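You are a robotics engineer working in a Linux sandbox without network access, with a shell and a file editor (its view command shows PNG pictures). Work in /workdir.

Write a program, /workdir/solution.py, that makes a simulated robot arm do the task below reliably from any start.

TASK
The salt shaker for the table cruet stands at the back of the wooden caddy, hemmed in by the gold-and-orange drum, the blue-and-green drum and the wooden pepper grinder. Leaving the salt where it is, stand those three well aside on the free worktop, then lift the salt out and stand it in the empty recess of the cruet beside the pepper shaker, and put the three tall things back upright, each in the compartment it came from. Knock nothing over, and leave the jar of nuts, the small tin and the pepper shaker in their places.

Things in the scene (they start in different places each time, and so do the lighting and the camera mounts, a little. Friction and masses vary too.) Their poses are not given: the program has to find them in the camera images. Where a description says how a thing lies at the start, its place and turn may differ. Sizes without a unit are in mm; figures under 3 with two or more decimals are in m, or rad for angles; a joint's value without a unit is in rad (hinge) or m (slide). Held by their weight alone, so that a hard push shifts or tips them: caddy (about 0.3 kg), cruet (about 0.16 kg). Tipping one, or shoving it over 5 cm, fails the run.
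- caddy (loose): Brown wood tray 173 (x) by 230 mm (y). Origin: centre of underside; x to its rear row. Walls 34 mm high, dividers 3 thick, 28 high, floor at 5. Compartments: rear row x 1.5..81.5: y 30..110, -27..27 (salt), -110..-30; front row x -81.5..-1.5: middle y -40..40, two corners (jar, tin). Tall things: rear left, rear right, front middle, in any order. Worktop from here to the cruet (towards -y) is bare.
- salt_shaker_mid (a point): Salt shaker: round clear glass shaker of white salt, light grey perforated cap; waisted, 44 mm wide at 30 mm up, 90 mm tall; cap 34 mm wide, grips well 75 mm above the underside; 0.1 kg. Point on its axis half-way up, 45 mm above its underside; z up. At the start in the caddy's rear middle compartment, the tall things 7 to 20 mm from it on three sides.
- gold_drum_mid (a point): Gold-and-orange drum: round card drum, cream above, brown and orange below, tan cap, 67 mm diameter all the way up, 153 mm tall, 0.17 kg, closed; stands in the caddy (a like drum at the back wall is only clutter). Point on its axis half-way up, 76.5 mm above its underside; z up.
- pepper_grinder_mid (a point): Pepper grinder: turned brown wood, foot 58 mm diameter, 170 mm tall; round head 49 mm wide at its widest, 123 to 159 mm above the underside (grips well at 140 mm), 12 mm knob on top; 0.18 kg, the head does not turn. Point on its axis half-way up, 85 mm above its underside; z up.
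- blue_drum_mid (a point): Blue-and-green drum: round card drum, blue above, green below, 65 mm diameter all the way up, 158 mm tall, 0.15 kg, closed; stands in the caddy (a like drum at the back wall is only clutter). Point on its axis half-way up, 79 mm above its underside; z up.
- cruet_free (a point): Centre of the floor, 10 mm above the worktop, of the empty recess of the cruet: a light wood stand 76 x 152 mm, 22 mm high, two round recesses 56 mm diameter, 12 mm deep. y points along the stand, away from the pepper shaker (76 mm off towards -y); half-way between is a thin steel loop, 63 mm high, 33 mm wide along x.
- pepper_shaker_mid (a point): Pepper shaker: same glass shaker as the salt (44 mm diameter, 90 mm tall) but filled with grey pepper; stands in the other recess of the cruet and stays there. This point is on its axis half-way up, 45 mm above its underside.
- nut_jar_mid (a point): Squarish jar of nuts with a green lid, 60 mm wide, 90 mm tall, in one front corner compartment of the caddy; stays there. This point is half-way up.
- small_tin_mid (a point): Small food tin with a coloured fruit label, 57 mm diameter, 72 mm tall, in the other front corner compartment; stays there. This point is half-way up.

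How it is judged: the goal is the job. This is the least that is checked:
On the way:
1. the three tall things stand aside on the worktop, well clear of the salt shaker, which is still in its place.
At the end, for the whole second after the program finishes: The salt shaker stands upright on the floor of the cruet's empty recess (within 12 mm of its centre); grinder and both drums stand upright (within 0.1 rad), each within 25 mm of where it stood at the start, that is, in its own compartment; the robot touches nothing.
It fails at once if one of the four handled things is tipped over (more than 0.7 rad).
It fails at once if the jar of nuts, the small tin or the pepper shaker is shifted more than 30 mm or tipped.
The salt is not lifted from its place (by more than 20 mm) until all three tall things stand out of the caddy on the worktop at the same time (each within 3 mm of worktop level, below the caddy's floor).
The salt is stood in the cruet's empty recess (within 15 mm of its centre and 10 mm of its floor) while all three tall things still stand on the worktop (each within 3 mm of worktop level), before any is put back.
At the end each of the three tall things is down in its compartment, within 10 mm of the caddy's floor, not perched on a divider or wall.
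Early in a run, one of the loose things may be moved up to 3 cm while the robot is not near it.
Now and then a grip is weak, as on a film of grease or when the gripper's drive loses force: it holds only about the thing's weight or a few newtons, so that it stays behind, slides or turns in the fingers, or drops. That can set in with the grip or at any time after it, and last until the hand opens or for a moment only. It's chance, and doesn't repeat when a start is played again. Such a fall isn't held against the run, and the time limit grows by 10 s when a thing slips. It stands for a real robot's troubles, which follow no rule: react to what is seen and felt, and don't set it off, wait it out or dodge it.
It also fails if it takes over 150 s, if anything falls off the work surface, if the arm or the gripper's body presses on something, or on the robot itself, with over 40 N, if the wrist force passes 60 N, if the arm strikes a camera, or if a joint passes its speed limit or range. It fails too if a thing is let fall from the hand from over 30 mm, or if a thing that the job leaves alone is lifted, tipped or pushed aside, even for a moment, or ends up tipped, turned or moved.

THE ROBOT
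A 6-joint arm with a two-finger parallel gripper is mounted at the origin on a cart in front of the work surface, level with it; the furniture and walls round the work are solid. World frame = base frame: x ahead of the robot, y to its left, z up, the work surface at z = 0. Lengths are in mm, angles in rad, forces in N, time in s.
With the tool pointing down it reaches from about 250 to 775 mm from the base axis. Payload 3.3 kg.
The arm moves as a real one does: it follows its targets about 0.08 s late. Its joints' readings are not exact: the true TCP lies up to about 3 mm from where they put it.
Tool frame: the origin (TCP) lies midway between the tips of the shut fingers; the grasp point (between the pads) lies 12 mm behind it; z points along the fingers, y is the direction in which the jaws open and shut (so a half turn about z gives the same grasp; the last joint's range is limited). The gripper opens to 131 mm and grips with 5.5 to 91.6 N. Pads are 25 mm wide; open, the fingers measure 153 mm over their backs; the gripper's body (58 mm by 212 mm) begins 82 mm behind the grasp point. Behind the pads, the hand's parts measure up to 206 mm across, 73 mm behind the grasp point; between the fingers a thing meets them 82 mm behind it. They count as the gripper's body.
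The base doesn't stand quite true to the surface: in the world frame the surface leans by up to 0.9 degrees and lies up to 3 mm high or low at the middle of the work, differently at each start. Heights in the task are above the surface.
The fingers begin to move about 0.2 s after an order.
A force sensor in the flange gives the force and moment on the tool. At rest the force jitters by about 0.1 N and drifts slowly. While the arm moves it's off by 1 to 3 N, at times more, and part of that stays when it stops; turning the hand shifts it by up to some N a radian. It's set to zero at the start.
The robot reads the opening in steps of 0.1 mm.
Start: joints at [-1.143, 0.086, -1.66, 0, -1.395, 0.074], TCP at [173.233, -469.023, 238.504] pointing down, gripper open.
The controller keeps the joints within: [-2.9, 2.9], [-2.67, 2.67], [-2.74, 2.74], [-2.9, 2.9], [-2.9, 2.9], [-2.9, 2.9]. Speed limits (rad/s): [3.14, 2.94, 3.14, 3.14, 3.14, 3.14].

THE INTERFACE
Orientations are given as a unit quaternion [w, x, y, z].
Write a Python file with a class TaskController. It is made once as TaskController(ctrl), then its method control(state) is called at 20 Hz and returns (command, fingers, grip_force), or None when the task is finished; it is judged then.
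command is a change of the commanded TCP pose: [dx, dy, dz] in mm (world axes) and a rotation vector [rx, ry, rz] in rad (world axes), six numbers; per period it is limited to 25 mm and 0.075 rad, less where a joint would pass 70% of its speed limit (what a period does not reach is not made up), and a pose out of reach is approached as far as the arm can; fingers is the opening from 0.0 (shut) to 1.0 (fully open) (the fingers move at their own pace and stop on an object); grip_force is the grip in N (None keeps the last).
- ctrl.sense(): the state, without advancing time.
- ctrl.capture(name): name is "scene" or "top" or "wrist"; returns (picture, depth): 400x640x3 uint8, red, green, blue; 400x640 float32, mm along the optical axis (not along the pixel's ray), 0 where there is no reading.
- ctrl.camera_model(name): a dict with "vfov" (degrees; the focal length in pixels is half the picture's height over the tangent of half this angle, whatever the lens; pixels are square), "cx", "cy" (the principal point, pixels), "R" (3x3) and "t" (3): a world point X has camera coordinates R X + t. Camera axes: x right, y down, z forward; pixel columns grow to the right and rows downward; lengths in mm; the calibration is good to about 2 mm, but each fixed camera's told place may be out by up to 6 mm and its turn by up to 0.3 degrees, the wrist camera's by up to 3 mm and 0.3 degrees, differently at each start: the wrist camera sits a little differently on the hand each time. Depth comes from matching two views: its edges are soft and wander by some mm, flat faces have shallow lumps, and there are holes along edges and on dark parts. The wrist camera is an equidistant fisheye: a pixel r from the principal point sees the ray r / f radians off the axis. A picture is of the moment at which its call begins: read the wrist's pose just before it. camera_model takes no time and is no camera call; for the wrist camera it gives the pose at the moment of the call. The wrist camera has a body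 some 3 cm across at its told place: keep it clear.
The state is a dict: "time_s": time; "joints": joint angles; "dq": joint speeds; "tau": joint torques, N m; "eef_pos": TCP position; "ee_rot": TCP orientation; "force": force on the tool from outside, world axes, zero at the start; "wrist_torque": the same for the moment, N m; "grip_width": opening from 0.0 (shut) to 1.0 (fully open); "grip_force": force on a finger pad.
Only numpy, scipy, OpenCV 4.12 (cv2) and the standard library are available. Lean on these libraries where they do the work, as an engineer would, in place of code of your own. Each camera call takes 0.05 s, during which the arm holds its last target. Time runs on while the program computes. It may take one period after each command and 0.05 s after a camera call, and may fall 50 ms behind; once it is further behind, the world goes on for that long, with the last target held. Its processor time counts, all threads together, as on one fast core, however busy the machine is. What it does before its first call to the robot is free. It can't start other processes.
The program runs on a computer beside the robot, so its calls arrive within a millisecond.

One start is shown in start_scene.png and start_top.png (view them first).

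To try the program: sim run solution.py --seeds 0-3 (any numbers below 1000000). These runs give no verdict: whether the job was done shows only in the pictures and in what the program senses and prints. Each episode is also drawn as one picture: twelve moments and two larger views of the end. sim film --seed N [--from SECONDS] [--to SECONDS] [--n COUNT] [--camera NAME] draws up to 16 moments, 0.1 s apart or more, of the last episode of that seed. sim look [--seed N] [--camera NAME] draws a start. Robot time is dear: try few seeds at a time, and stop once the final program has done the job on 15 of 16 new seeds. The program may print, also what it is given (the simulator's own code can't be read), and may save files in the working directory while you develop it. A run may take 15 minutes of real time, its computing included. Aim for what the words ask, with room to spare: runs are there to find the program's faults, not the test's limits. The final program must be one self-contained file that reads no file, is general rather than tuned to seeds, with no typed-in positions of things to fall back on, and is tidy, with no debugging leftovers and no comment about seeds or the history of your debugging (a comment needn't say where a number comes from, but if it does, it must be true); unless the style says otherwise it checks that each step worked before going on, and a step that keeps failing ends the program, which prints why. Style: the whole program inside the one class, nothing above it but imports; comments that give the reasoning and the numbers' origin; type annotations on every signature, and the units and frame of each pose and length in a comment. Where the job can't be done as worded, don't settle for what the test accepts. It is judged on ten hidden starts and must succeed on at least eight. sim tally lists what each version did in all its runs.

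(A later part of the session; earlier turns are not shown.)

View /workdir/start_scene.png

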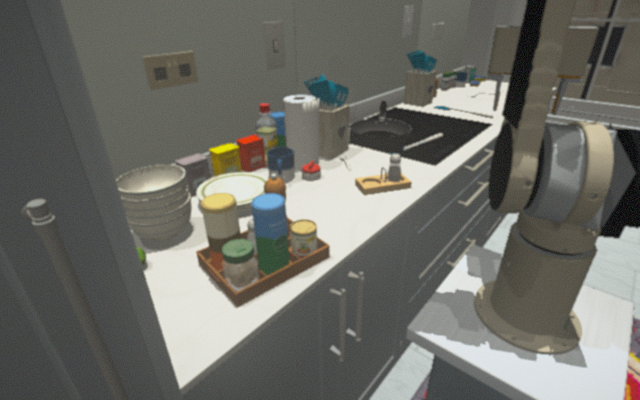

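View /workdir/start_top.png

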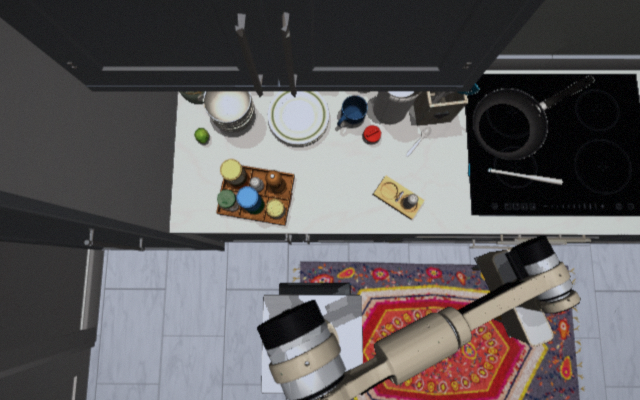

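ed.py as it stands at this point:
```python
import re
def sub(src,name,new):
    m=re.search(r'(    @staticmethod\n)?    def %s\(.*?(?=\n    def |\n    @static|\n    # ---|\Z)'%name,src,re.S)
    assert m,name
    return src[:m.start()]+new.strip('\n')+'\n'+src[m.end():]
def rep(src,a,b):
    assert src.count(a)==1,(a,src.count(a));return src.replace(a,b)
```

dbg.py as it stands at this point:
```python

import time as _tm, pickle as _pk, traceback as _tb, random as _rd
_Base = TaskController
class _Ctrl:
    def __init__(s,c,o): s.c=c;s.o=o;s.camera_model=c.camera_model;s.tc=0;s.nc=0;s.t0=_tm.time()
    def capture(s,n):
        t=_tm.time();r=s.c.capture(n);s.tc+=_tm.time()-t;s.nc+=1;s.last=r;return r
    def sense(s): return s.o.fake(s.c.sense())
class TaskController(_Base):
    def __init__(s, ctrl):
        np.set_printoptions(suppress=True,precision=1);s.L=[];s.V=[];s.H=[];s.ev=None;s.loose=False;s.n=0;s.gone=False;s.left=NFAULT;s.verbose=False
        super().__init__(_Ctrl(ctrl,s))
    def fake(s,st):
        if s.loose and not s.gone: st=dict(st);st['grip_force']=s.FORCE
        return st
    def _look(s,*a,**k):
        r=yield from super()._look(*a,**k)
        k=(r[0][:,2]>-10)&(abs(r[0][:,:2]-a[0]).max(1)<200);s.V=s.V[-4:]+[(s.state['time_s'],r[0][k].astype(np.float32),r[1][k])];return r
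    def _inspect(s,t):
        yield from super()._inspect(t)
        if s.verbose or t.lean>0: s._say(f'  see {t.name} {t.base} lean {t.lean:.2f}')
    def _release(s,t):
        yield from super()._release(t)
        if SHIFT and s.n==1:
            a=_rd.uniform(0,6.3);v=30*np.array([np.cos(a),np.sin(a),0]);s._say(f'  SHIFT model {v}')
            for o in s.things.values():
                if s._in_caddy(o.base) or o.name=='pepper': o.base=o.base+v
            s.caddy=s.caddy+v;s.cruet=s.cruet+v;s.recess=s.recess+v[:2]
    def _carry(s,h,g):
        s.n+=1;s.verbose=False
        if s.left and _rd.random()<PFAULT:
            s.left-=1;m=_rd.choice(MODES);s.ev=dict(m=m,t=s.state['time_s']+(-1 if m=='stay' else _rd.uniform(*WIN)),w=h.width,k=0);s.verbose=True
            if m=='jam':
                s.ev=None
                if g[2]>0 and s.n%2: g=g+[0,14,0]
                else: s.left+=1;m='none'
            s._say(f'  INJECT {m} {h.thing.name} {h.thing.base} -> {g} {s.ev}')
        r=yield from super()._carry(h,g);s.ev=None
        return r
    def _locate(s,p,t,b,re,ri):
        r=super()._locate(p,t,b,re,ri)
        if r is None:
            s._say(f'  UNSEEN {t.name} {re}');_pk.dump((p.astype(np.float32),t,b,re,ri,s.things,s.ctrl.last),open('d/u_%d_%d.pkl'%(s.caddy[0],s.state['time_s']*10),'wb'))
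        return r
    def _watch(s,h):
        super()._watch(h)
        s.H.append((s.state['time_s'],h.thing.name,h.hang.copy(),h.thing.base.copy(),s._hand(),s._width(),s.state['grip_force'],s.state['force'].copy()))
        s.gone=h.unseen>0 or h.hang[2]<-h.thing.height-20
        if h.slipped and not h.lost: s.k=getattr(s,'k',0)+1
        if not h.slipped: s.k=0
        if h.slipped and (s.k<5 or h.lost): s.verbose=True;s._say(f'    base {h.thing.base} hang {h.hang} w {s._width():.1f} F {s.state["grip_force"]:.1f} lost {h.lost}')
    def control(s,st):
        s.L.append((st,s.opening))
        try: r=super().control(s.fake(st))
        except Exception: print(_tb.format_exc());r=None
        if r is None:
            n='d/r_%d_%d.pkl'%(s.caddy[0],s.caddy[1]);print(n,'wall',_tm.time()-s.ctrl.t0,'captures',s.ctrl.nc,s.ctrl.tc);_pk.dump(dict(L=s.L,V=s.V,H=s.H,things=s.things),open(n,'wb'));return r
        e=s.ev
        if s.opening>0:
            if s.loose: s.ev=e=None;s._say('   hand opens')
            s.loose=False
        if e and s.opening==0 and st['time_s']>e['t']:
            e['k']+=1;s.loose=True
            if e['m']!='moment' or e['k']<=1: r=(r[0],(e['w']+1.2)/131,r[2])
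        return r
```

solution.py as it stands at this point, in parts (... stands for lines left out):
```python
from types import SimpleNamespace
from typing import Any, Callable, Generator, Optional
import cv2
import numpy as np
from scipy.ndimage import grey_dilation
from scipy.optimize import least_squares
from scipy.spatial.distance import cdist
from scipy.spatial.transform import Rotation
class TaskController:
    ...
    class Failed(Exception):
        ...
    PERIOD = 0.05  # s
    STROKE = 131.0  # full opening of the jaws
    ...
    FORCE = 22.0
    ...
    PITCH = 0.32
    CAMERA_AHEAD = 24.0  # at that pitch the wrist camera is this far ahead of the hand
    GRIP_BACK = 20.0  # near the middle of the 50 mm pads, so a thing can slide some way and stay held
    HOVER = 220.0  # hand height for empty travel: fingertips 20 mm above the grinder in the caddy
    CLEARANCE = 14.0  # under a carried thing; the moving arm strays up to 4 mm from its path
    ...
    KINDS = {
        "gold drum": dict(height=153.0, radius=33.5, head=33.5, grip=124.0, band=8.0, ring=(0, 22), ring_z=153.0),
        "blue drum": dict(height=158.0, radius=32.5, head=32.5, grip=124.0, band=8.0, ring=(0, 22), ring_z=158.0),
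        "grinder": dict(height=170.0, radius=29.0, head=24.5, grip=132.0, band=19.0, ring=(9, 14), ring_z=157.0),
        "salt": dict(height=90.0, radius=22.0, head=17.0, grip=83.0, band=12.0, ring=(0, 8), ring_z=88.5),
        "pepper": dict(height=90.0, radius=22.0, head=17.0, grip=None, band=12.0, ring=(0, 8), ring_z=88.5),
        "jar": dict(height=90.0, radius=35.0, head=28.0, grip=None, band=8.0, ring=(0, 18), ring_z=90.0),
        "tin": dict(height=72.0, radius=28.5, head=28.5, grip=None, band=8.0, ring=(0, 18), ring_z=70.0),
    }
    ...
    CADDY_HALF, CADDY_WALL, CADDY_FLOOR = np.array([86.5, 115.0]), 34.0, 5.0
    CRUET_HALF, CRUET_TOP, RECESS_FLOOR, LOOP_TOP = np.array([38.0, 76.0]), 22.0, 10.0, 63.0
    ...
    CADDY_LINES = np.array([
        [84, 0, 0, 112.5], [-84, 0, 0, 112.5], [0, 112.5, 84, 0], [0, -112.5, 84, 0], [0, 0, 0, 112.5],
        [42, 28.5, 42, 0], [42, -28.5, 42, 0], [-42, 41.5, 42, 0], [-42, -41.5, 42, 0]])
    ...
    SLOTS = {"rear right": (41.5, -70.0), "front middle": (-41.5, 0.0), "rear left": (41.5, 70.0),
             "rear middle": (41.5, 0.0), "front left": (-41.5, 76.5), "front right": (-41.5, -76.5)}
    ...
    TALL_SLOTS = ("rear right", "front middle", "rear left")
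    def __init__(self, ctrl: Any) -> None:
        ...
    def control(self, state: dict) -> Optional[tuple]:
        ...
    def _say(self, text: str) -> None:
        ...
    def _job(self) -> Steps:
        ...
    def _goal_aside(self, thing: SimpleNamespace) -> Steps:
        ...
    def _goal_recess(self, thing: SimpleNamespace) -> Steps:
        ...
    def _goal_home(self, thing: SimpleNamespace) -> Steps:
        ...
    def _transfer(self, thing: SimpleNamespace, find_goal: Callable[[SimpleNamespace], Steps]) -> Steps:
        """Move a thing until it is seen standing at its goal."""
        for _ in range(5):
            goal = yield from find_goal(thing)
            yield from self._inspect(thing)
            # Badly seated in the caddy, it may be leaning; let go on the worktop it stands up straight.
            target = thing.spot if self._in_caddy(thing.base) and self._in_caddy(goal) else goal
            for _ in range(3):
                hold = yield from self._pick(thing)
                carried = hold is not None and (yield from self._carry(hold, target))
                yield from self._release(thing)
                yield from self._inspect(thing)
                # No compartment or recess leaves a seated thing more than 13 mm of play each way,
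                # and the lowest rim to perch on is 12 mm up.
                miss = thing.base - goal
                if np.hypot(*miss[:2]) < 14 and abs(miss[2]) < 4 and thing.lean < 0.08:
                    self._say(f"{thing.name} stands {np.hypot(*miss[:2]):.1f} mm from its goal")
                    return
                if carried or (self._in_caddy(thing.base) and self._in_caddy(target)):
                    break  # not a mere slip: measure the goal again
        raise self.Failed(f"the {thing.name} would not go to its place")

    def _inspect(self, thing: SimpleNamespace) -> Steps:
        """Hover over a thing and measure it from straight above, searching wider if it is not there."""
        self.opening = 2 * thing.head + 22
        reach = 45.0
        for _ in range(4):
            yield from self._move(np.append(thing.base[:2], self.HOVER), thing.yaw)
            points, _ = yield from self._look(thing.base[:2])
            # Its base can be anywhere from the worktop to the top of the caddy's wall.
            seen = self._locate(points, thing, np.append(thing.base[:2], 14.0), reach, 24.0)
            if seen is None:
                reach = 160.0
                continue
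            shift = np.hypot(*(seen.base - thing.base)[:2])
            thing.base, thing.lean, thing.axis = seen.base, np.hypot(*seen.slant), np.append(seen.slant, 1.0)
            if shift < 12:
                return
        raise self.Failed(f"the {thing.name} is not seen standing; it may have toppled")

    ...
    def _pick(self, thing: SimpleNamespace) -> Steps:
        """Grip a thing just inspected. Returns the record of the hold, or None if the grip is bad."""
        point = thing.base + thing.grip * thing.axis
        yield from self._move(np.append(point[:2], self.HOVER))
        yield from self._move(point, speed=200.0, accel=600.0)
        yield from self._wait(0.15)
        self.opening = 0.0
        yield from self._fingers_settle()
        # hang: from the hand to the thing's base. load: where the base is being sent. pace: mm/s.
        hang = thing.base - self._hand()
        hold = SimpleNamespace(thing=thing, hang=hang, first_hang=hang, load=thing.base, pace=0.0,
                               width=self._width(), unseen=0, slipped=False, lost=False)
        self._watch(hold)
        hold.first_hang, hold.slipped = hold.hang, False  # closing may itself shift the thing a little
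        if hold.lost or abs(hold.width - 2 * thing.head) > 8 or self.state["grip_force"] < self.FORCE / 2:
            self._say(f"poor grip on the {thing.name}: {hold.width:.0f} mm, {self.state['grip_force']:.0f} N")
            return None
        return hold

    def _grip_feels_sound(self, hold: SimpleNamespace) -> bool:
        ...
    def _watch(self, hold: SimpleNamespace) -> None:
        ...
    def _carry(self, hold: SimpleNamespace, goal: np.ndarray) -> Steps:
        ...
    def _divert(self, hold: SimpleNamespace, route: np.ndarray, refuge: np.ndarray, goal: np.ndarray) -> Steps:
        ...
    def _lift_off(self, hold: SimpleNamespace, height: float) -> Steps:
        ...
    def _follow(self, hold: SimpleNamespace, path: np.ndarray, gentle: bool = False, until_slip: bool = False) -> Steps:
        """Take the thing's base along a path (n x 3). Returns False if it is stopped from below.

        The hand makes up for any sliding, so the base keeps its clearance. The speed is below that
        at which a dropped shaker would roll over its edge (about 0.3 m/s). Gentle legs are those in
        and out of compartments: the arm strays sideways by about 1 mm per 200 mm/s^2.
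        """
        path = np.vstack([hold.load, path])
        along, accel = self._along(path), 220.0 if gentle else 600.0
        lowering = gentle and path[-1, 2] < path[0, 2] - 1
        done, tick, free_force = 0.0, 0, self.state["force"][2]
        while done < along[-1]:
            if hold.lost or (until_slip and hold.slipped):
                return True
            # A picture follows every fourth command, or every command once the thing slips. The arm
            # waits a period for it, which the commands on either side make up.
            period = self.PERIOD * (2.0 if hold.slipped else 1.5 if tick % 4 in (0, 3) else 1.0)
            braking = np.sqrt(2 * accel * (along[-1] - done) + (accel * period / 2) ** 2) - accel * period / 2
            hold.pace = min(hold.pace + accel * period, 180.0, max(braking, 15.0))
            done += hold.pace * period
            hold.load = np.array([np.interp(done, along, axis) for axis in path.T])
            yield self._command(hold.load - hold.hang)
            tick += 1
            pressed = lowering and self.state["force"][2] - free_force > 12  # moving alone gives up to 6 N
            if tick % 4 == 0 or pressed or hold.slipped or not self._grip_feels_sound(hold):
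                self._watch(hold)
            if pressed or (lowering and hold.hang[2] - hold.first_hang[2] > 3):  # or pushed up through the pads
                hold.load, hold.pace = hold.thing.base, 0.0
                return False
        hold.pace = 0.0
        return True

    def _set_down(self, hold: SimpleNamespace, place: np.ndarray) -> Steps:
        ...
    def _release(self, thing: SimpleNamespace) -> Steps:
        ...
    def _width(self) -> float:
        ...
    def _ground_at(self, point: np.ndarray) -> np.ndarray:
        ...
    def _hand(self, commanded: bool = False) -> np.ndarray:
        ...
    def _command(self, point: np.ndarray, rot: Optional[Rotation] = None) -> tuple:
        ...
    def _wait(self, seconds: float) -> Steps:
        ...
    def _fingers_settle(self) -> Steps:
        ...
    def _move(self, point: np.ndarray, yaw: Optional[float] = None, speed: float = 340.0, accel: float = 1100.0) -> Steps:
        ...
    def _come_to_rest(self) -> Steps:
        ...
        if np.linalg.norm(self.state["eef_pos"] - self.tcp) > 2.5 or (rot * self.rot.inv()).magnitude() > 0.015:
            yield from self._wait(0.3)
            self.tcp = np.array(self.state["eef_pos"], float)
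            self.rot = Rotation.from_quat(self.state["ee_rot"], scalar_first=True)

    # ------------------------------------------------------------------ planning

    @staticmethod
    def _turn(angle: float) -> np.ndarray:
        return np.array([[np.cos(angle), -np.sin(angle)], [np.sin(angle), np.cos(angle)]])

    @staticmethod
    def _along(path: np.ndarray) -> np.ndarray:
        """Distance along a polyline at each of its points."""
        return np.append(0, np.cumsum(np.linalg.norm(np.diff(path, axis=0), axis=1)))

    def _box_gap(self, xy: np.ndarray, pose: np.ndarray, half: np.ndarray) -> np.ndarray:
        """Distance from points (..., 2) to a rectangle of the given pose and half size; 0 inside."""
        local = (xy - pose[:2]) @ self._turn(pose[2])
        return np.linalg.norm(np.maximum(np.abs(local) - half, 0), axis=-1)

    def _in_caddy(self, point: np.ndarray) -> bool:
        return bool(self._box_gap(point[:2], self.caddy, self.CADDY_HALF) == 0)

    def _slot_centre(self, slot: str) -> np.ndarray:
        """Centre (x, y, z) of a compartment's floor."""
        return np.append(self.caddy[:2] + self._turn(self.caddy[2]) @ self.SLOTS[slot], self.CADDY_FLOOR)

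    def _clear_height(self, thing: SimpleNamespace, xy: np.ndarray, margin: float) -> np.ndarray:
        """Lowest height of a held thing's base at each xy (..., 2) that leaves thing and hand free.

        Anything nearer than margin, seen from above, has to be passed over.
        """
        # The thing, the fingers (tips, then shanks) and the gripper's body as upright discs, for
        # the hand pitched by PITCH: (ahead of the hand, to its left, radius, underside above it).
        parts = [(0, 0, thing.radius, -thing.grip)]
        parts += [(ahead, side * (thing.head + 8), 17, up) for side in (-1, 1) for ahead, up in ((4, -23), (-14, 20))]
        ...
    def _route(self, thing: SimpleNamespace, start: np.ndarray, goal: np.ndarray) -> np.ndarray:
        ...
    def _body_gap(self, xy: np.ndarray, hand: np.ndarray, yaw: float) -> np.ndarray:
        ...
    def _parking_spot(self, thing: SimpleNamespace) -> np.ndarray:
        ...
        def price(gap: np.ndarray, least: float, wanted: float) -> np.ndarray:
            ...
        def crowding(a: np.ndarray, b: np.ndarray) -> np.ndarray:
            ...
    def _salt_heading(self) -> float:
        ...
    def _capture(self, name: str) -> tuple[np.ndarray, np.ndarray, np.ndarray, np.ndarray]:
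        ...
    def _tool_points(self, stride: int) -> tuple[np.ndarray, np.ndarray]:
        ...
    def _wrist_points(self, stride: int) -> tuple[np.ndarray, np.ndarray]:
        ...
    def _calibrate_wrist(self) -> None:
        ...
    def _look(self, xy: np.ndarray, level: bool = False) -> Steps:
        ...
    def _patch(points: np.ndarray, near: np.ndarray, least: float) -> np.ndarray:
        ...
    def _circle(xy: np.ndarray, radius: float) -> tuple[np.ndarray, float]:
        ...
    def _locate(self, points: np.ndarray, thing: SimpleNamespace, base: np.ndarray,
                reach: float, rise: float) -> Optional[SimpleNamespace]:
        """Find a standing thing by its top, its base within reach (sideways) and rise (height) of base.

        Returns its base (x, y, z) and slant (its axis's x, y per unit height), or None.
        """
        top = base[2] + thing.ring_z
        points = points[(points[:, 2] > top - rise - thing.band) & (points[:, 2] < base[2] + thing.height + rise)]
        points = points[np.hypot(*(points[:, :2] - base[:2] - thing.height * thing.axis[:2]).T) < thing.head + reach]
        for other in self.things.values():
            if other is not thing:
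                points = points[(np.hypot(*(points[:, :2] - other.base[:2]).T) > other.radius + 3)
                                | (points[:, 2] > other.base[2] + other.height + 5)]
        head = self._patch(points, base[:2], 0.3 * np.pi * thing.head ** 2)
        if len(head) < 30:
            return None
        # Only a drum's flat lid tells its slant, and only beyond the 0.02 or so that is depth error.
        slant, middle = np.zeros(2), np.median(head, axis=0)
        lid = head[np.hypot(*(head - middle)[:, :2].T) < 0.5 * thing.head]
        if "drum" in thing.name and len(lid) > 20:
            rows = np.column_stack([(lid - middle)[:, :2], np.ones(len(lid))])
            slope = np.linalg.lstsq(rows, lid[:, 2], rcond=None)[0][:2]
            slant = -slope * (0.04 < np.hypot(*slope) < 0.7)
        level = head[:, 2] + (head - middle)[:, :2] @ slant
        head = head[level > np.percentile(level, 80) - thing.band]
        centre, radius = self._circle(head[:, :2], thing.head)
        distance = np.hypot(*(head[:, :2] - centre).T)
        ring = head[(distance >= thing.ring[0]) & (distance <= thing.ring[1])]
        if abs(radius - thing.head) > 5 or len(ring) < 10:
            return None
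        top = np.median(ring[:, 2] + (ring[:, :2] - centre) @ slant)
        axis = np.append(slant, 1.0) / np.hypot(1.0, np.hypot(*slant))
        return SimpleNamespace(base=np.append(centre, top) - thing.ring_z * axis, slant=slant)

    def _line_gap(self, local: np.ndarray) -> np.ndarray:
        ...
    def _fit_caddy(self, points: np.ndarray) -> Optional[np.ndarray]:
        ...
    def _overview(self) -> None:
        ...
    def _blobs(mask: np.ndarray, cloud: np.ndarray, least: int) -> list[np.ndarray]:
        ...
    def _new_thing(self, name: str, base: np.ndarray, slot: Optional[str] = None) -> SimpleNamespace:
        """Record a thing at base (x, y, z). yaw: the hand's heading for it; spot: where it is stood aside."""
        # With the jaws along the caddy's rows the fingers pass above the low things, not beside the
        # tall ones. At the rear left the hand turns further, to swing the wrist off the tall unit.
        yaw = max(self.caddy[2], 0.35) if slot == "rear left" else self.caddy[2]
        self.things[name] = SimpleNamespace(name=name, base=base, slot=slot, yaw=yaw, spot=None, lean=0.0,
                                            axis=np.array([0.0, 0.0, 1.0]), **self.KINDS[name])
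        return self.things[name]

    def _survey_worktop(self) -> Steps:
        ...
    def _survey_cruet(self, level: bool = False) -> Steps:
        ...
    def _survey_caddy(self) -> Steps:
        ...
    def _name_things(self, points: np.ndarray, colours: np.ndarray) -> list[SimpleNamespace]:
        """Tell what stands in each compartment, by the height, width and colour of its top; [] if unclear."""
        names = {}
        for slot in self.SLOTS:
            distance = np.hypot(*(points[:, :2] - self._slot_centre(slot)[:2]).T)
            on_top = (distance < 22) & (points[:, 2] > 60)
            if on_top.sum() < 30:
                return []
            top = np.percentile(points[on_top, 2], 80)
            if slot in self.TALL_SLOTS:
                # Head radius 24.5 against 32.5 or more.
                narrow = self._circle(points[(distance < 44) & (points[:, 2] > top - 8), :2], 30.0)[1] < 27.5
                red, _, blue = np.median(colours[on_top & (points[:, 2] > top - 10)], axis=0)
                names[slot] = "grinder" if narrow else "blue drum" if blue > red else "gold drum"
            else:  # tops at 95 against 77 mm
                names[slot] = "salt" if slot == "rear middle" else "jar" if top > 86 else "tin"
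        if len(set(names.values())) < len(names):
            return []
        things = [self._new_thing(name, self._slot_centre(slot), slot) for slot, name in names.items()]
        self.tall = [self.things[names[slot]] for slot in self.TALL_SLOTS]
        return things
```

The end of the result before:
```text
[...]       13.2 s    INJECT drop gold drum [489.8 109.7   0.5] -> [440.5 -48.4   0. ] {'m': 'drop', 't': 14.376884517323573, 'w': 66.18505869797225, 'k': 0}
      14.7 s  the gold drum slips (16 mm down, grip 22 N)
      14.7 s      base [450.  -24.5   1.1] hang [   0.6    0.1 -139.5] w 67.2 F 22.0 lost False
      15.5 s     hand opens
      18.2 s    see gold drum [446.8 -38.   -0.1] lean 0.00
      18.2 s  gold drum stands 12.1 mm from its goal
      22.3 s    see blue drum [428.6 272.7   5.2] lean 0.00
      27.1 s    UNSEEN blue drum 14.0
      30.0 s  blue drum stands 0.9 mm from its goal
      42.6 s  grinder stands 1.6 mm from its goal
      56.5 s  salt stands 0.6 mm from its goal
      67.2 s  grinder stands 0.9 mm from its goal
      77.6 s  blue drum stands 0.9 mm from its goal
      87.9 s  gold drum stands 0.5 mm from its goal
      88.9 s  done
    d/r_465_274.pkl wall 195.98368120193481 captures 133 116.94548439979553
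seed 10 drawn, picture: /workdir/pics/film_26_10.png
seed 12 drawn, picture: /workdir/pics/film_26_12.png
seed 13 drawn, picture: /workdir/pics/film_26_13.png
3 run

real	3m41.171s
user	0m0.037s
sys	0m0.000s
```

```bash
cd /workdir; ls d/u_*; cat > u.py <<'E'
import pickle,glob,numpy as np,cv2
from solution import TaskController as T
f=glob.glob('d/u_46[45]_27*')[0];p,t,b,re,ri,things,last=pickle.load(open(f,'rb'))
c=T.__new__(T);c.things=things
oc=T._circle
def circ(xy,r):
    o=oc(xy,r);print('circle',o,len(xy),xy.min(0),xy.max(0));return o
c._circle=circ
print(b,t.base,c._locate(p.astype(float),t,b,re,ri))
cv2.imwrite('a.png',np.hstack([last[0][...,::-1],cv2.applyColorMap(np.clip(last[1]*.6,0,255).astype(np.uint8),cv2.COLORMAP_TURBO)]))
E
python3 u.py
```

View /workdir/a.png

```text
d/u_465_271.pkl
d/u_468_277.pkl
d/u_468_278.pkl
circle (array([594.20774263,  98.44896625]), np.float64(24.57161175381666)) 3019 [569.92803955  65.33635712] [618.44445801 127.4829483 ]
[586.97339538  96.72449952  -0.98501024] [576.80087326  99.12529049  12.76310618] None
```

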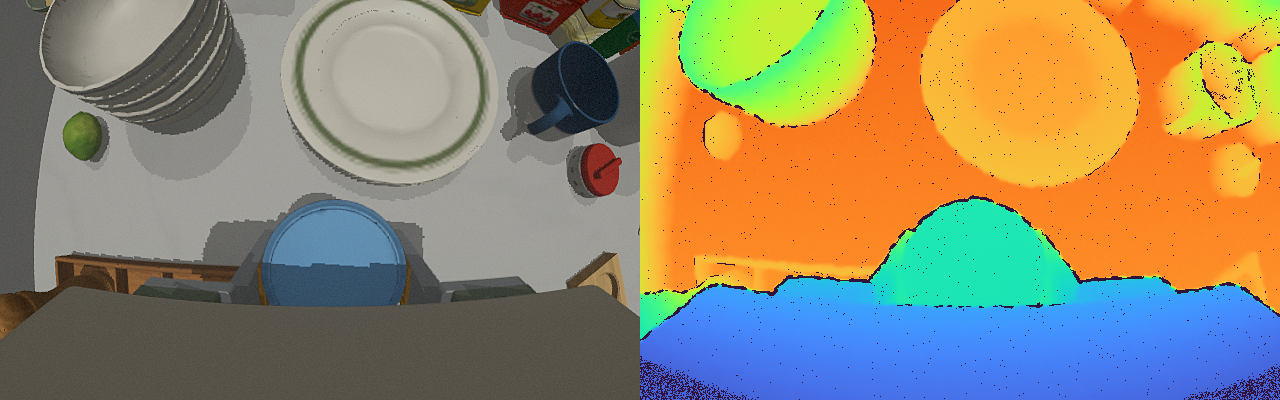

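```bash
cd /workdir; cat > e4.py <<'E'
from ed import *
s=open('solution.py').read()
s=sub(s,'_circle','''
    @staticmethod
    def _circle(xy: np.ndarray, radius: float) -> tuple[np.ndarray, float]:
        """Centre (x, y) and radius of the outline of a filled disc of points, of about the given radius.

        The outline is the outermost point of each 10 degree sector; the robust loss sets aside
        sectors that the gripper or a neighbour hides.
        """
        middle = (xy.min(axis=0) + xy.max(axis=0)) / 2
        offset = xy - middle
        sector = np.floor(np.degrees(np.arctan2(offset[:, 1], offset[:, 0])) / 10)
        order = np.lexsort((-np.hypot(*offset.T), sector))
        rim = xy[order[np.unique(sector[order], return_index=True)[1]]]
        # A part-hidden disc's centre is off the middle of its points, so the start is searched for.
        # Soft edges make a top look about 1 mm smaller in radius than it is.
        starts = middle + np.mgrid[-14:15, -14:15].reshape(2, -1).T
        start = starts[np.argmin(np.log1p((cdist(starts, rim) - radius + 1) ** 2).sum(axis=1))]
        fit = least_squares(lambda p: np.hypot(*(rim - p[:2]).T) - p[2], np.append(start, radius - 1),
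                            loss="cauchy", f_scale=0.8, xtol=1e-4, max_nfev=15).x
        return fit[:2], fit[2]
''')
# width of a head, independent of any radius guess
s=rep(s,'''                # Head radius 24.5 against 32.5 or more.
                narrow = self._circle(points[(distance < 44) & (points[:, 2] > top - 8), :2], 30.0)[1] < 27.5
''','''                # The top 8 mm of the grinder's dome is about 20 mm in radius, a drum's lid over 32.
                head = points[(distance < 44) & (points[:, 2] > top - 8), :2]
                narrow = cv2.minEnclosingCircle(head.astype(np.float32))[1] < 27.5
''')
s=rep(s,'''            if hold.lost or (until_slip and hold.slipped):
                return True
''','''            on_worktop = hold.thing.base[2] < 3.5  # having slid that far, it is best let go where it is
            if hold.lost or (hold.slipped and (until_slip or on_worktop)):
                return True
''')
s=rep(s,"thing.base, thing.lean, thing.axis = seen.base, np.hypot(*seen.slant), np.append(seen.slant, 1.0)","thing.base, thing.slant = seen.base, seen.slant")
s=rep(s,"and thing.lean < 0.08:","and np.hypot(*thing.slant) < 0.08:")
s=rep(s,"thing.base + thing.grip * thing.axis","thing.base + thing.grip * np.append(thing.slant, 1.0)")
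s=rep(s,"thing.height * thing.axis[:2]","thing.height * thing.slant")
s=rep(s,'''spot=None, lean=0.0,
                                            axis=np.array([0.0, 0.0, 1.0]), **self.KINDS[name])''','''spot=None,
                                            slant=np.zeros(2), **self.KINDS[name])''')
s=rep(s,'''        """Record a thing at base (x, y, z). yaw: the hand's heading for it; spot: where it is stood aside."""''','''        """Record a thing at base (x, y, z).

        yaw: the hand's heading for it. spot: where (x, y, z) it is stood aside. slant: as in _locate.
        """''')
open('solution.py','w').write(s)
d=open('dbg.py').read()
d=d.replace("t.lean>0","t.slant.any()").replace("lean {t.lean:.2f}","slant {t.slant*100}")
open('dbg.py','w').write(d)
E
python3 e4.py; sed -i 's/c._circle=circ/c._circle=circ;t.slant=np.zeros(2)/' u.py; python3 u.py
cat > t.py <<'E'
import pickle,glob,numpy as np,cv2
from solution import TaskController as T
c=T.__new__(T)
for f in glob.glob('d/r_*'):
    D=pickle.load(open(f,'rb'))
    if 'things' not in D: continue
    p=D['V'][-1][1]
    for t in D['things'].values():
        if t.height>150 and t.base[1]>60:
            d=np.hypot(*(p[:,:2]-t.base[:2]).T);on=(d<22)&(p[:,2]>60)
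            if on.sum()<30: continue
            top=np.percentile(p[on,2],80);print(t.name[:4],round(cv2.minEnclosingCircle(p[(d<44)&(p[:,2]>top-8),:2])[1],1),end='; ')
E
python3 t.py
```

```text
circle (array([586.25221851,  96.57502385]), np.float64(31.236163104310407)) 3019 [569.92803955  65.33635712] [618.44445801 127.4829483 ]
[586.97339538  96.72449952  -0.98501024] [576.80087326  99.12529049  12.76310618] namespace(base=array([586.25221851,  96.57502385,  14.00605774]), slant=array([-0.,  0.]))
gold 34.7; grin 20.7; blue 32.8; blue 34.0; gold 33.5; grin 20.6; gold 35.0; grin 20.7; blue 33.7; grin 20.6; blue 32.0; gold 34.2; blue 33.5; grin 20.4; blue 32.0; gold 34.5; gold 34.7; blue 32.5; grin 20.5; blue 33.9; grin 20.7; gold 35.0; gold 34.7; blue 32.6; grin 21.0; grin 20.7; gold 33.4; blue 33.7;
```

```bash
cd /workdir; time sim run solution.py --seeds 100-103; sim run solution.py --seeds 104-107
```

```text
seed 100: ran (87.79 s, 0.24 s of it while the program computed)
  peaks (forces smoothed over 0.04 s; joint_speed as a share of its limit): {'wrist_N': 12.23, 'joint_speed': 0.45}
  printed:
      14.0 s  grinder stands 1.3 mm from its goal
      26.6 s  blue drum stands 1.6 mm from its goal
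      38.8 s  gold drum stands 1.2 mm from its goal
      52.6 s  salt stands 1.1 mm from its goal
      63.7 s  gold drum stands 0.9 mm from its goal
      74.5 s  blue drum stands 1.3 mm from its goal
      85.3 s  grinder stands 0.8 mm from its goal
      86.4 s  done
seed 101: ran (86.91 s, 0.16 s of it while the program computed)
  peaks (forces smoothed over 0.04 s; joint_speed as a share of its limit): {'wrist_N': 10.49, 'joint_speed': 0.46}
  printed:
      13.9 s  grinder stands 0.8 mm from its goal
      26.1 s  gold drum stands 0.8 mm from its goal
      37.9 s  blue drum stands 1.4 mm from its goal
      51.3 s  salt stands 0.8 mm from its goal
      62.2 s  blue drum stands 0.1 mm from its goal
      73.8 s  gold drum stands 0.2 mm from its goal
      84.2 s  grinder stands 0.9 mm from its goal
      85.5 s  done
seed 102: ran (84.2 s, 0.1 s of it while the program computed)
  peaks (forces smoothed over 0.04 s; joint_speed as a share of its limit): {'wrist_N': 10.17, 'joint_speed': 0.45}
  printed:
      13.6 s  gold drum stands 2.1 mm from its goal
      25.6 s  blue drum stands 2.0 mm from its goal
      37.0 s  grinder stands 1.9 mm from its goal
      50.4 s  salt stands 0.8 mm from its goal
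      60.9 s  grinder stands 1.8 mm from its goal
      71.2 s  blue drum stands 2.1 mm from its goal
      81.8 s  gold drum stands 1.2 mm from its goal
      82.8 s  done
seed 103: ran (87.61 s, 0.21 s of it while the program computed)
  peaks (forces smoothed over 0.04 s; joint_speed as a share of its limit): {'wrist_N': 10.68, 'joint_speed': 0.47}
  printed:
      13.9 s  gold drum stands 1.3 mm from its goal
      26.0 s  blue drum stands 1.2 mm from its goal
      37.9 s  grinder stands 3.9 mm from its goal
      51.6 s  salt stands 0.5 mm from its goal
      62.8 s  grinder stands 0.6 mm from its goal
      73.6 s  blue drum stands 0.9 mm from its goal
      84.8 s  gold drum stands 0.9 mm from its goal
      86.2 s  done
seed 100 drawn, picture: /workdir/pics/film_30_100.png
seed 101 drawn, picture: /workdir/pics/film_30_101.png
seed 102 drawn, picture: /workdir/pics/film_30_102.png
seed 103 drawn, picture: /workdir/pics/film_30_103.png
4 run
seed 104: ran (86.79 s, 0.19 s of it while the program computed)
  peaks (forces smoothed over 0.04 s; joint_speed as a share of its limit): {'wrist_N': 9.79, 'joint_speed': 0.52}
  printed:
      13.8 s  blue drum stands 0.2 mm from its goal
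      25.8 s  grinder stands 1.7 mm from its goal
      38.5 s  gold drum stands 0.4 mm from its goal
      52.3 s  salt stands 0.2 mm from its goal
      63.4 s  gold drum stands 0.3 mm from its goal
      73.4 s  grinder stands 0.7 mm from its goal
      84.1 s  blue drum stands 1.5 mm from its goal
      85.4 s  done
seed 105: ran (87.95 s, 0.15 s of it while the program computed)
  peaks (forces smoothed over 0.04 s; joint_speed as a share of its limit): {'wrist_N': 12.35, 'joint_speed': 0.46}
  printed:
      13.8 s  blue drum stands 1.5 mm from its goal
      26.8 s  grinder stands 1.8 mm from its goal
      38.7 s  gold drum stands 0.9 mm from its goal
      51.6 s  salt stands 0.9 mm from its goal
      62.4 s  gold drum stands 0.4 mm from its goal
      73.7 s  grinder stands 0.7 mm from its goal
      85.2 s  blue drum stands 0.9 mm from its goal
      86.6 s  done
seed 106: ran (86.34 s, 0.14 s of it while the program computed)
  peaks (forces smoothed over 0.04 s; joint_speed as a share of its limit): {'wrist_N': 10.49, 'joint_speed': 0.55}
  printed:
      13.3 s  grinder stands 2.2 mm from its goal
      25.1 s  gold drum stands 1.2 mm from its goal
      37.7 s  blue drum stands 0.8 mm from its goal
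      51.5 s  salt stands 0.4 mm from its goal
      62.6 s  blue drum stands 1.2 mm from its goal
      73.9 s  gold drum stands 0.4 mm from its goal
      83.9 s  grinder stands 0.9 mm from its goal
      84.9 s  done
seed 107: ran (84.62 s, 0.12 s of it while the program computed)
  peaks (forces smoothed over 0.04 s; joint_speed as a share of its limit): {'wrist_N': 10.75, 'joint_speed': 0.53}
  printed:
      13.4 s  gold drum stands 0.3 mm from its goal
      24.9 s  blue drum stands 0.7 mm from its goal
      36.9 s  grinder stands 0.9 mm from its goal
      49.7 s  salt stands 0.6 mm from its goal
      60.5 s  grinder stands 0.2 mm from its goal
      71.4 s  blue drum stands 0.9 mm from its goal
      81.9 s  gold drum stands 0.8 mm from its goal
      83.3 s  done
seed 104 drawn, picture: /workdir/pics/film_34_104.png
seed 105 drawn, picture: /workdir/pics/film_34_105.png
seed 106 drawn, picture: /workdir/pics/film_34_106.png
seed 107 drawn, picture: /workdir/pics/film_34_107.png
4 run

real	6m22.863s
user	0m0.047s
sys	0m0.000s
```

```bash
cd /workdir; cat > m.py <<'E'
import cv2,glob,sys,numpy as np
fs=[sorted(glob.glob(f'pics/film_*_{s}.png'))[-1] for s in range(int(sys.argv[1]),int(sys.argv[2])+1)]
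T=[]
for f in fs:
    I=cv2.imread(f);T.append(np.hstack([I[760:1000,130:600],I[790:1030,720:1070]]))
cv2.imwrite('a.png',np.vstack([np.hstack(T[i:i+2]) for i in range(0,len(T),2)]))
E
python3 m.py 100 107; python3 - <<'E'
import pickle,glob,numpy as np
from scipy.spatial.transform import Rotation as R
for f in sorted(glob.glob('d/r_*')):
    L=pickle.load(open(f,'rb'))['L'];q=np.array([s['joints'] for s,_ in L]);p=np.array([s['eef_pos'] for s,_ in L]);r=R.from_quat([s['ee_rot'] for s,_ in L],scalar_first=True)
    W=p-r.apply([0,0,348]);t=q[:,1]-q[:,2];fa=np.c_[np.sin(t)*np.cos(q[:,0]),np.sin(t)*np.sin(q[:,0]),np.cos(t)]
    ax=np.cross(fa,r.apply([0,0,1]));ax/=np.linalg.norm(ax,axis=1)[:,None];ax*=np.sign(ax[:,1:2])
    E=W+125*ax;ext=45*np.sqrt(1-ax**2)
    hx=np.maximum(E[:,0],W[:,0]-25*ax[:,0])+ext[:,0];hi=np.maximum(E[:,2],W[:,2])+45>530
    body=np.max([(p+r.apply([a,b,c]))[:,1] for a in(-29,29) for b in(-106,106) for c in (-94,-200)],0)
    print(f,'housing max x (when high) %.0f, top z %.0f, max y %.0f, body max y %.0f'%(hx[hi].max(),(W[:,2]+45)[p[:,0]>450].max(),(E[:,1]+ext[:,1]).max(),body.max()))
E
```

View /workdir/a.png

```text
d/r_430_169.pkl housing max x (when high) 562, top z 583, max y 327, body max y 339
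d/r_431_191.pkl housing max x (when high) 526, top z 571, max y 345, body max y 354
d/r_435_175.pkl housing max x (when high) 533, top z 586, max y 323, body max y 335
d/r_437_233.pkl housing max x (when high) 537, top z 585, max y 384, body max y 398
d/r_439_236.pkl housing max x (when high) 549, top z 584, max y 395, body max y 411
d/r_465_274.pkl housing max x (when high) 538, top z 582, max y 430, body max y 447
d/r_469_152.pkl housing max x (when high) 555, top z 603, max y 305, body max y 313
d/r_469_153.pkl housing max x (when high) 528, top z 583, max y 297, body max y 275
d/r_470_145.pkl housing max x (when high) 535, top z 592, max y 311, body max y 317
d/r_487_241.pkl housing max x (when high) 537, top z 592, max y 393, body max y 408
d/r_490_217.pkl housing max x (when high) 552, top z 586, max y 377, body max y 389
d/r_490_219.pkl housing max x (when high) 561, top z 599, max y 391, body max y 404
d/r_493_211.pkl housing max x (when high) 538, top z 595, max y 360, body max y 371
d/r_518_185.pkl housing max x (when high) 561, top z 597, max y 342, body max y 345
```

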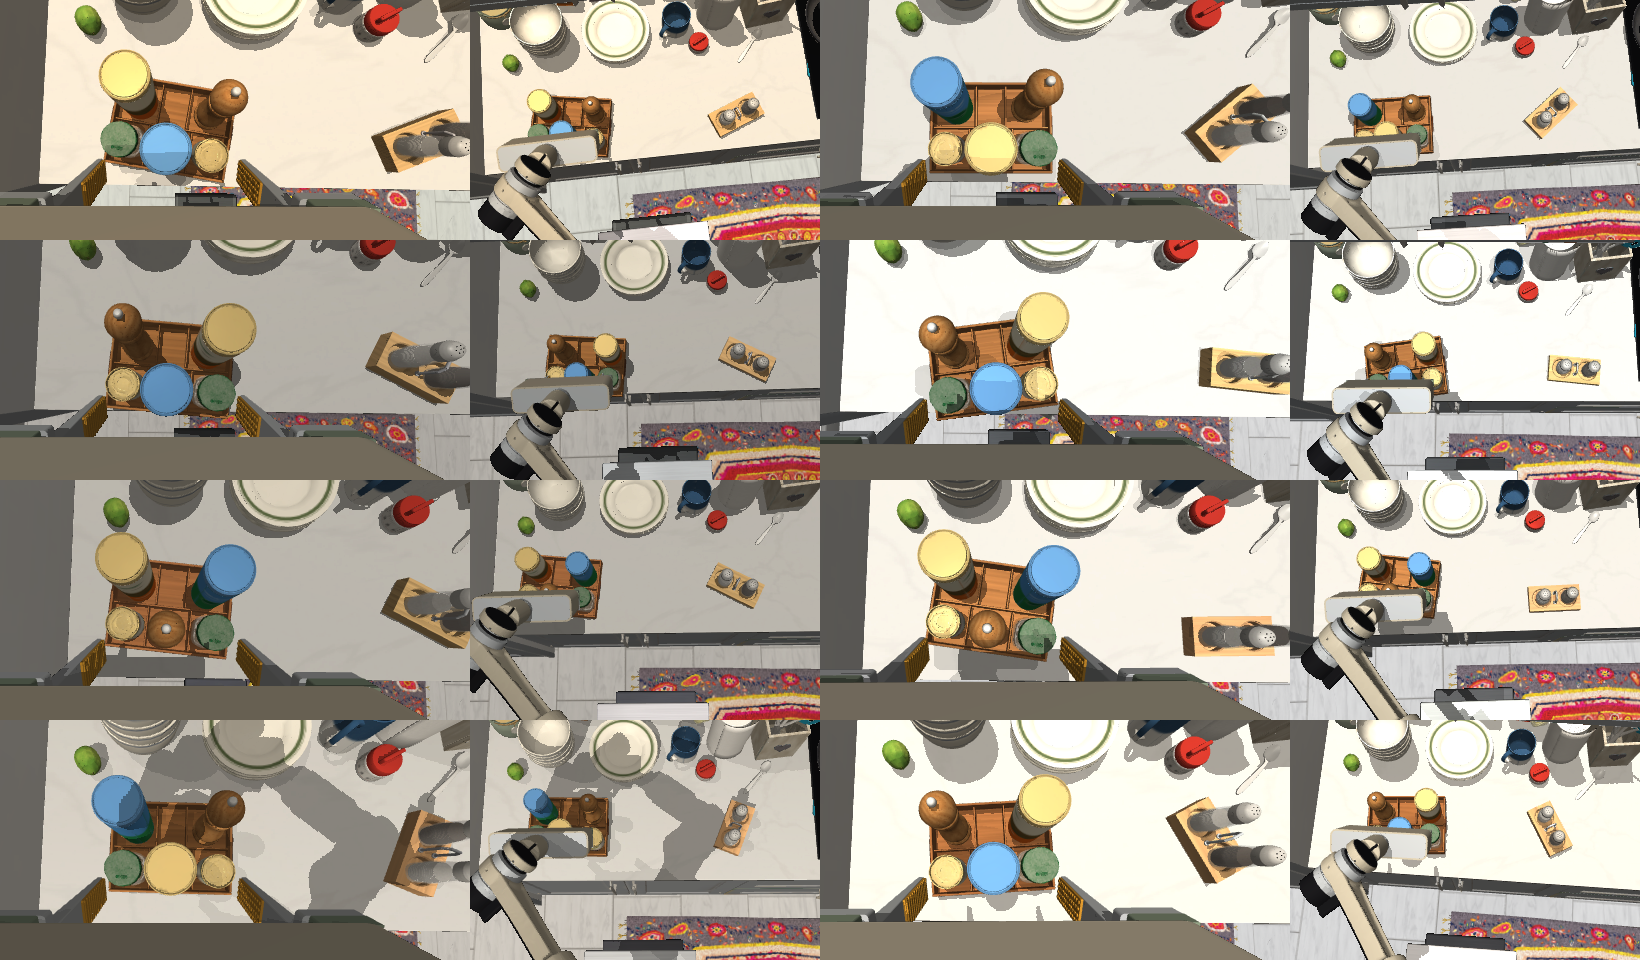

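```bash
cd /workdir; sim run solution.py --seeds 108-111 | grep -v drawn; sim run solution.py --seeds 112-115 | grep -v drawn; python3 m.py 108 115; sim tally solution.py
```

View /workdir/a.png

```text
seed 108: ran (93.06 s, 0.21 s of it while the program computed)
  peaks (forces smoothed over 0.04 s; joint_speed as a share of its limit): {'wrist_N': 11.18, 'joint_speed': 0.52}
  printed:
      13.7 s  blue drum stands 0.6 mm from its goal
      26.0 s  grinder stands 0.7 mm from its goal
      39.3 s  gold drum stands 0.1 mm from its goal
      46.1 s  the salt slips (0 mm down, grip 4 N)
      58.5 s  salt stands 0.2 mm from its goal
      69.8 s  gold drum stands 0.6 mm from its goal
      80.5 s  grinder stands 0.9 mm from its goal
      90.7 s  blue drum stands 1.2 mm from its goal
      91.7 s  done
seed 109: ran (86.41 s, 0.21 s of it while the program computed)
  peaks (forces smoothed over 0.04 s; joint_speed as a share of its limit): {'wrist_N': 11.06, 'joint_speed': 0.58}
  printed:
      13.4 s  grinder stands 1.5 mm from its goal
      25.3 s  gold drum stands 0.4 mm from its goal
      37.9 s  blue drum stands 1.0 mm from its goal
      51.5 s  salt stands 4.4 mm from its goal
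      62.2 s  blue drum stands 0.8 mm from its goal
      73.5 s  gold drum stands 0.7 mm from its goal
      84.0 s  grinder stands 1.7 mm from its goal
      85.0 s  done
seed 110: ran (82.69 s, 0.14 s of it while the program computed)
  peaks (forces smoothed over 0.04 s; joint_speed as a share of its limit): {'wrist_N': 12.95, 'joint_speed': 0.59}
  printed:
      13.0 s  grinder stands 0.9 mm from its goal
      24.4 s  blue drum stands 0.7 mm from its goal
      36.3 s  gold drum stands 1.0 mm from its goal
      48.9 s  salt stands 0.4 mm from its goal
      59.4 s  gold drum stands 0.5 mm from its goal
      69.8 s  blue drum stands 1.3 mm from its goal
      80.0 s  grinder stands 1.0 mm from its goal
      81.3 s  done
seed 111: ran (90.85 s, 0.15 s of it while the program computed)
  peaks (forces smoothed over 0.04 s; joint_speed as a share of its limit): {'wrist_N': 9.42, 'joint_speed': 0.46}
  printed:
      13.3 s  blue drum stands 0.9 mm from its goal
      25.4 s  gold drum stands 0.1 mm from its goal
      37.2 s  grinder stands 1.1 mm from its goal
      43.8 s  the salt slips (0 mm down, grip 3 N)
      55.9 s  salt stands 1.6 mm from its goal
      66.8 s  grinder stands 0.6 mm from its goal
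      78.0 s  gold drum stands 0.5 mm from its goal
      88.4 s  blue drum stands 0.8 mm from its goal
      89.5 s  done
4 run
seed 112: ran (83.64 s, 0.24 s of it while the program computed)
  peaks (forces smoothed over 0.04 s; joint_speed as a share of its limit): {'wrist_N': 14.08, 'joint_speed': 0.44}
  printed:
      13.6 s  gold drum stands 1.5 mm from its goal
      25.4 s  blue drum stands 0.8 mm from its goal
      37.2 s  grinder stands 1.2 mm from its goal
      50.5 s  salt stands 0.5 mm from its goal
      61.3 s  grinder stands 1.2 mm from its goal
      71.4 s  blue drum stands 0.6 mm from its goal
      81.2 s  gold drum stands 1.1 mm from its goal
      82.2 s  done
seed 113: ran (85.43 s, 0.28 s of it while the program computed)
  peaks (forces smoothed over 0.04 s; joint_speed as a share of its limit): {'wrist_N': 8.59, 'joint_speed': 0.44}
  printed:
      13.7 s  blue drum stands 0.4 mm from its goal
      25.7 s  gold drum stands 0.9 mm from its goal
      37.1 s  grinder stands 1.1 mm from its goal
      50.1 s  salt stands 1.1 mm from its goal
      60.8 s  grinder stands 1.0 mm from its goal
      72.0 s  gold drum stands 0.2 mm from its goal
      83.0 s  blue drum stands 1.0 mm from its goal
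      84.0 s  done
seed 114: ran (84.38 s, 0.23 s of it while the program computed)
  peaks (forces smoothed over 0.04 s; joint_speed as a share of its limit): {'wrist_N': 12.06, 'joint_speed': 0.58}
  printed:
      13.5 s  blue drum stands 1.0 mm from its goal
      24.8 s  grinder stands 0.4 mm from its goal
      37.1 s  gold drum stands 0.9 mm from its goal
      50.3 s  salt stands 0.4 mm from its goal
      61.1 s  gold drum stands 1.0 mm from its goal
      71.3 s  grinder stands 0.2 mm from its goal
      81.7 s  blue drum stands 0.6 mm from its goal
      83.0 s  done
seed 115: ran (87.89 s, 0.14 s of it while the program computed)
  peaks (forces smoothed over 0.04 s; joint_speed as a share of its limit): {'wrist_N': 12.06, 'joint_speed': 0.45}
  printed:
      13.7 s  grinder stands 1.0 mm from its goal
      26.8 s  blue drum stands 1.1 mm from its goal
      39.0 s  gold drum stands 0.6 mm from its goal
      52.6 s  salt stands 1.1 mm from its goal
      63.5 s  gold drum stands 1.0 mm from its goal
      74.7 s  blue drum stands 0.4 mm from its goal
      85.4 s  grinder stands 1.2 mm from its goal
      86.5 s  done
4 run
version 1, probe.py: 6 runs, on seeds 0-5; peak wrist force 0 N, highest fall 0 mm, largest shift of a thing to be left alone 0 mm
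version 2, probe.py: 3 runs, on seeds 0-2; peak wrist force 2 N, highest fall 0 mm, largest shift of a thing to be left alone 0 mm
version 3, dev.py: 2 runs, on seeds 0-1; peak wrist force 24 N, highest fall 0 mm, largest shift of a thing to be left alone 8 mm
version 4, dev.py: 4 runs, on seeds 2-5; peak wrist force 15 N, highest fall 0 mm, largest shift of a thing to be left alone 7 mm
version 5, dev.py: 3 runs, on seeds 6-8; peak wrist force 15 N, highest fall 24 mm, largest shift of a thing to be left alone 8 mm
version 6, dev.py: 1 runs, on seeds 6; peak wrist force 41 N, highest fall 0 mm, largest shift of a thing to be left alone 6 mm
version 7, dev.py: 4 runs, on seeds 9-12; peak wrist force 13 N, highest fall 51 mm, largest shift of a thing to be left alone 269 mm
version 8, dev.py: 3 runs, on seeds 10,12-13; peak wrist force 13 N, highest fall 72 mm, largest shift of a thing to be left alone 6 mm
version 9, solution.py as it stands: 16 runs, on seeds 100-115; peak wrist force 14 N, highest fall 0 mm, largest shift of a thing to be left alone 8 mm
```

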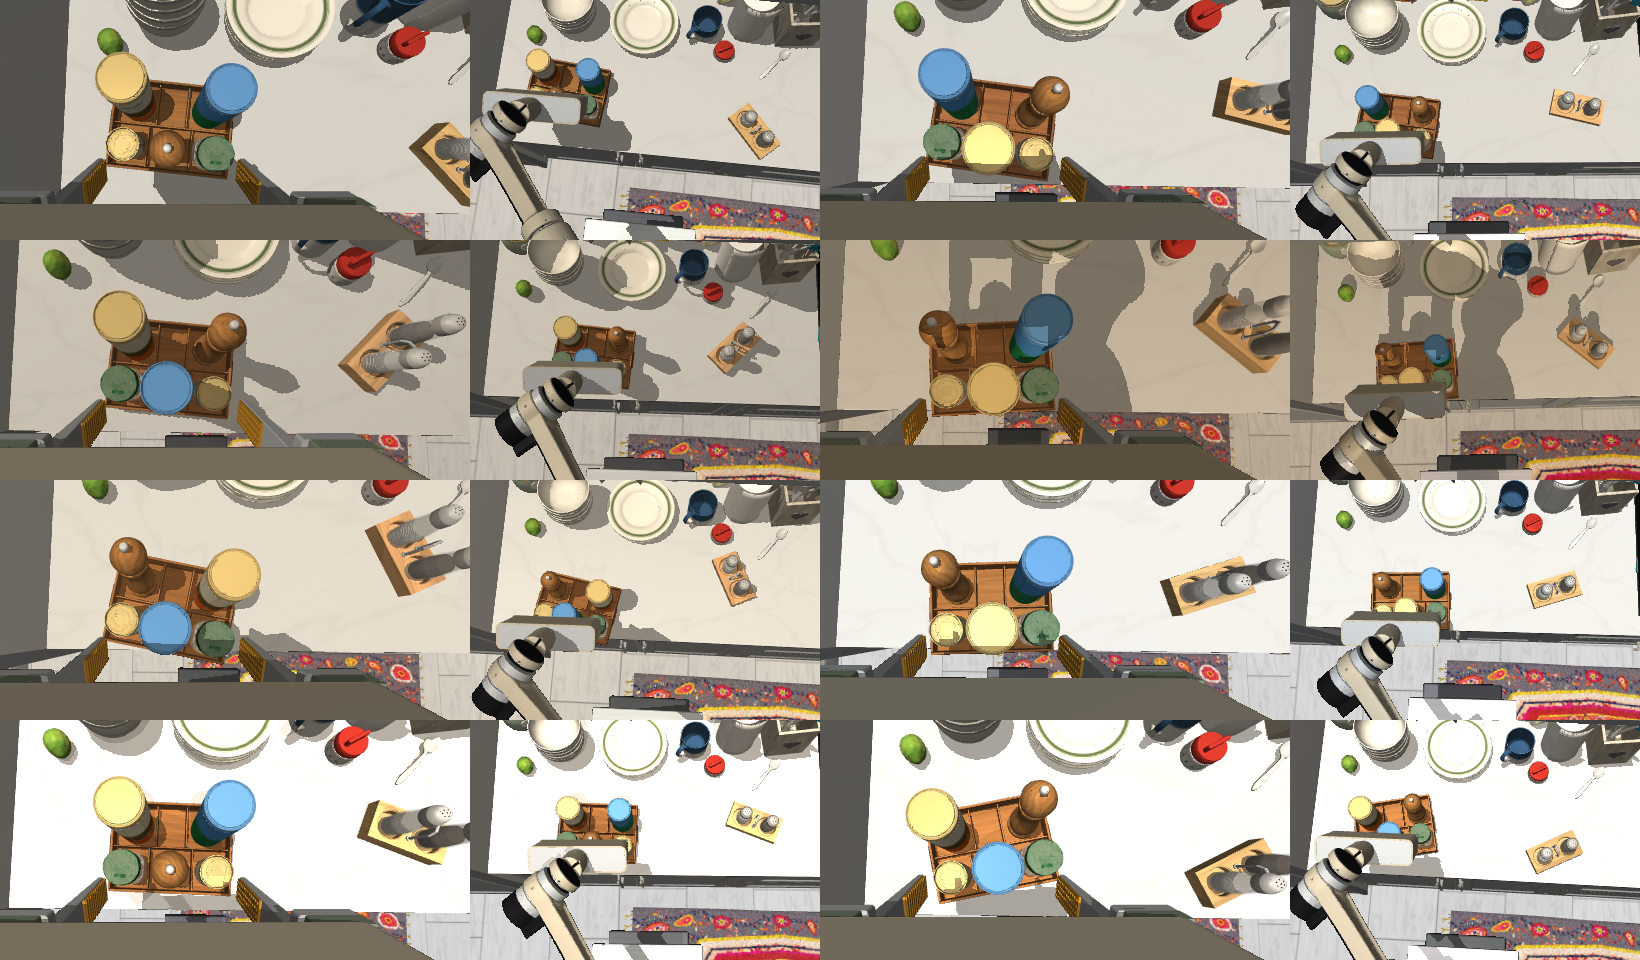

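```bash
cd /workdir; python3 - <<'E'
import re,numpy as np
for blk in open('o.txt').read().split('seed ')[1:5]:
    out={}
    for n in ('grinder','gold drum','blue drum'):
        P=[np.array(m.split(),float)[:2] for m in re.findall(r'see %s \[([^\]]*)\]'%n,blk)];out[n]=round(float(np.linalg.norm(P[0]-P[-1])),1)
    C=np.array([m.split()[:2] for m in re.findall(r's  caddy \[([^\]]*)\]',blk)],float)
    print(blk[0],'start-to-end mm',out,'caddy range',np.ptp(C,axis=0).round(1))
print('aborted run, parked blue drum:',np.hypot(468.7-431.2,164.1+100.6).round())
E
head -12 solution.py; grep -n -i "seed\|debug\|open(" solution.py; rm -rf d e?.py v*.py u.py t.py a.png b.png c.png __pycache__
```

```text
2 start-to-end mm {'grinder': 6.8, 'gold drum': 7.0, 'blue drum': 3.5} caddy range [1.1 1.2]
3 start-to-end mm {'grinder': 5.3, 'gold drum': 4.3, 'blue drum': 4.6} caddy range [0.9 1.1]
4 start-to-end mm {'grinder': 5.5, 'gold drum': 6.7, 'blue drum': 4.2} caddy range [0.4 0.9]
5 start-to-end mm {'grinder': 2.2, 'gold drum': 6.5, 'blue drum': 5.0} caddy range [0.7 0.7]
aborted run, parked blue drum: 267.0
from types import SimpleNamespace
from typing import Any, Callable, Generator, Optional

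import cv2
import numpy as np
from scipy.ndimage import grey_dilation
from scipy.optimize import least_squares
from scipy.spatial.distance import cdist
from scipy.spatial.transform import Rotation


class TaskController:
```

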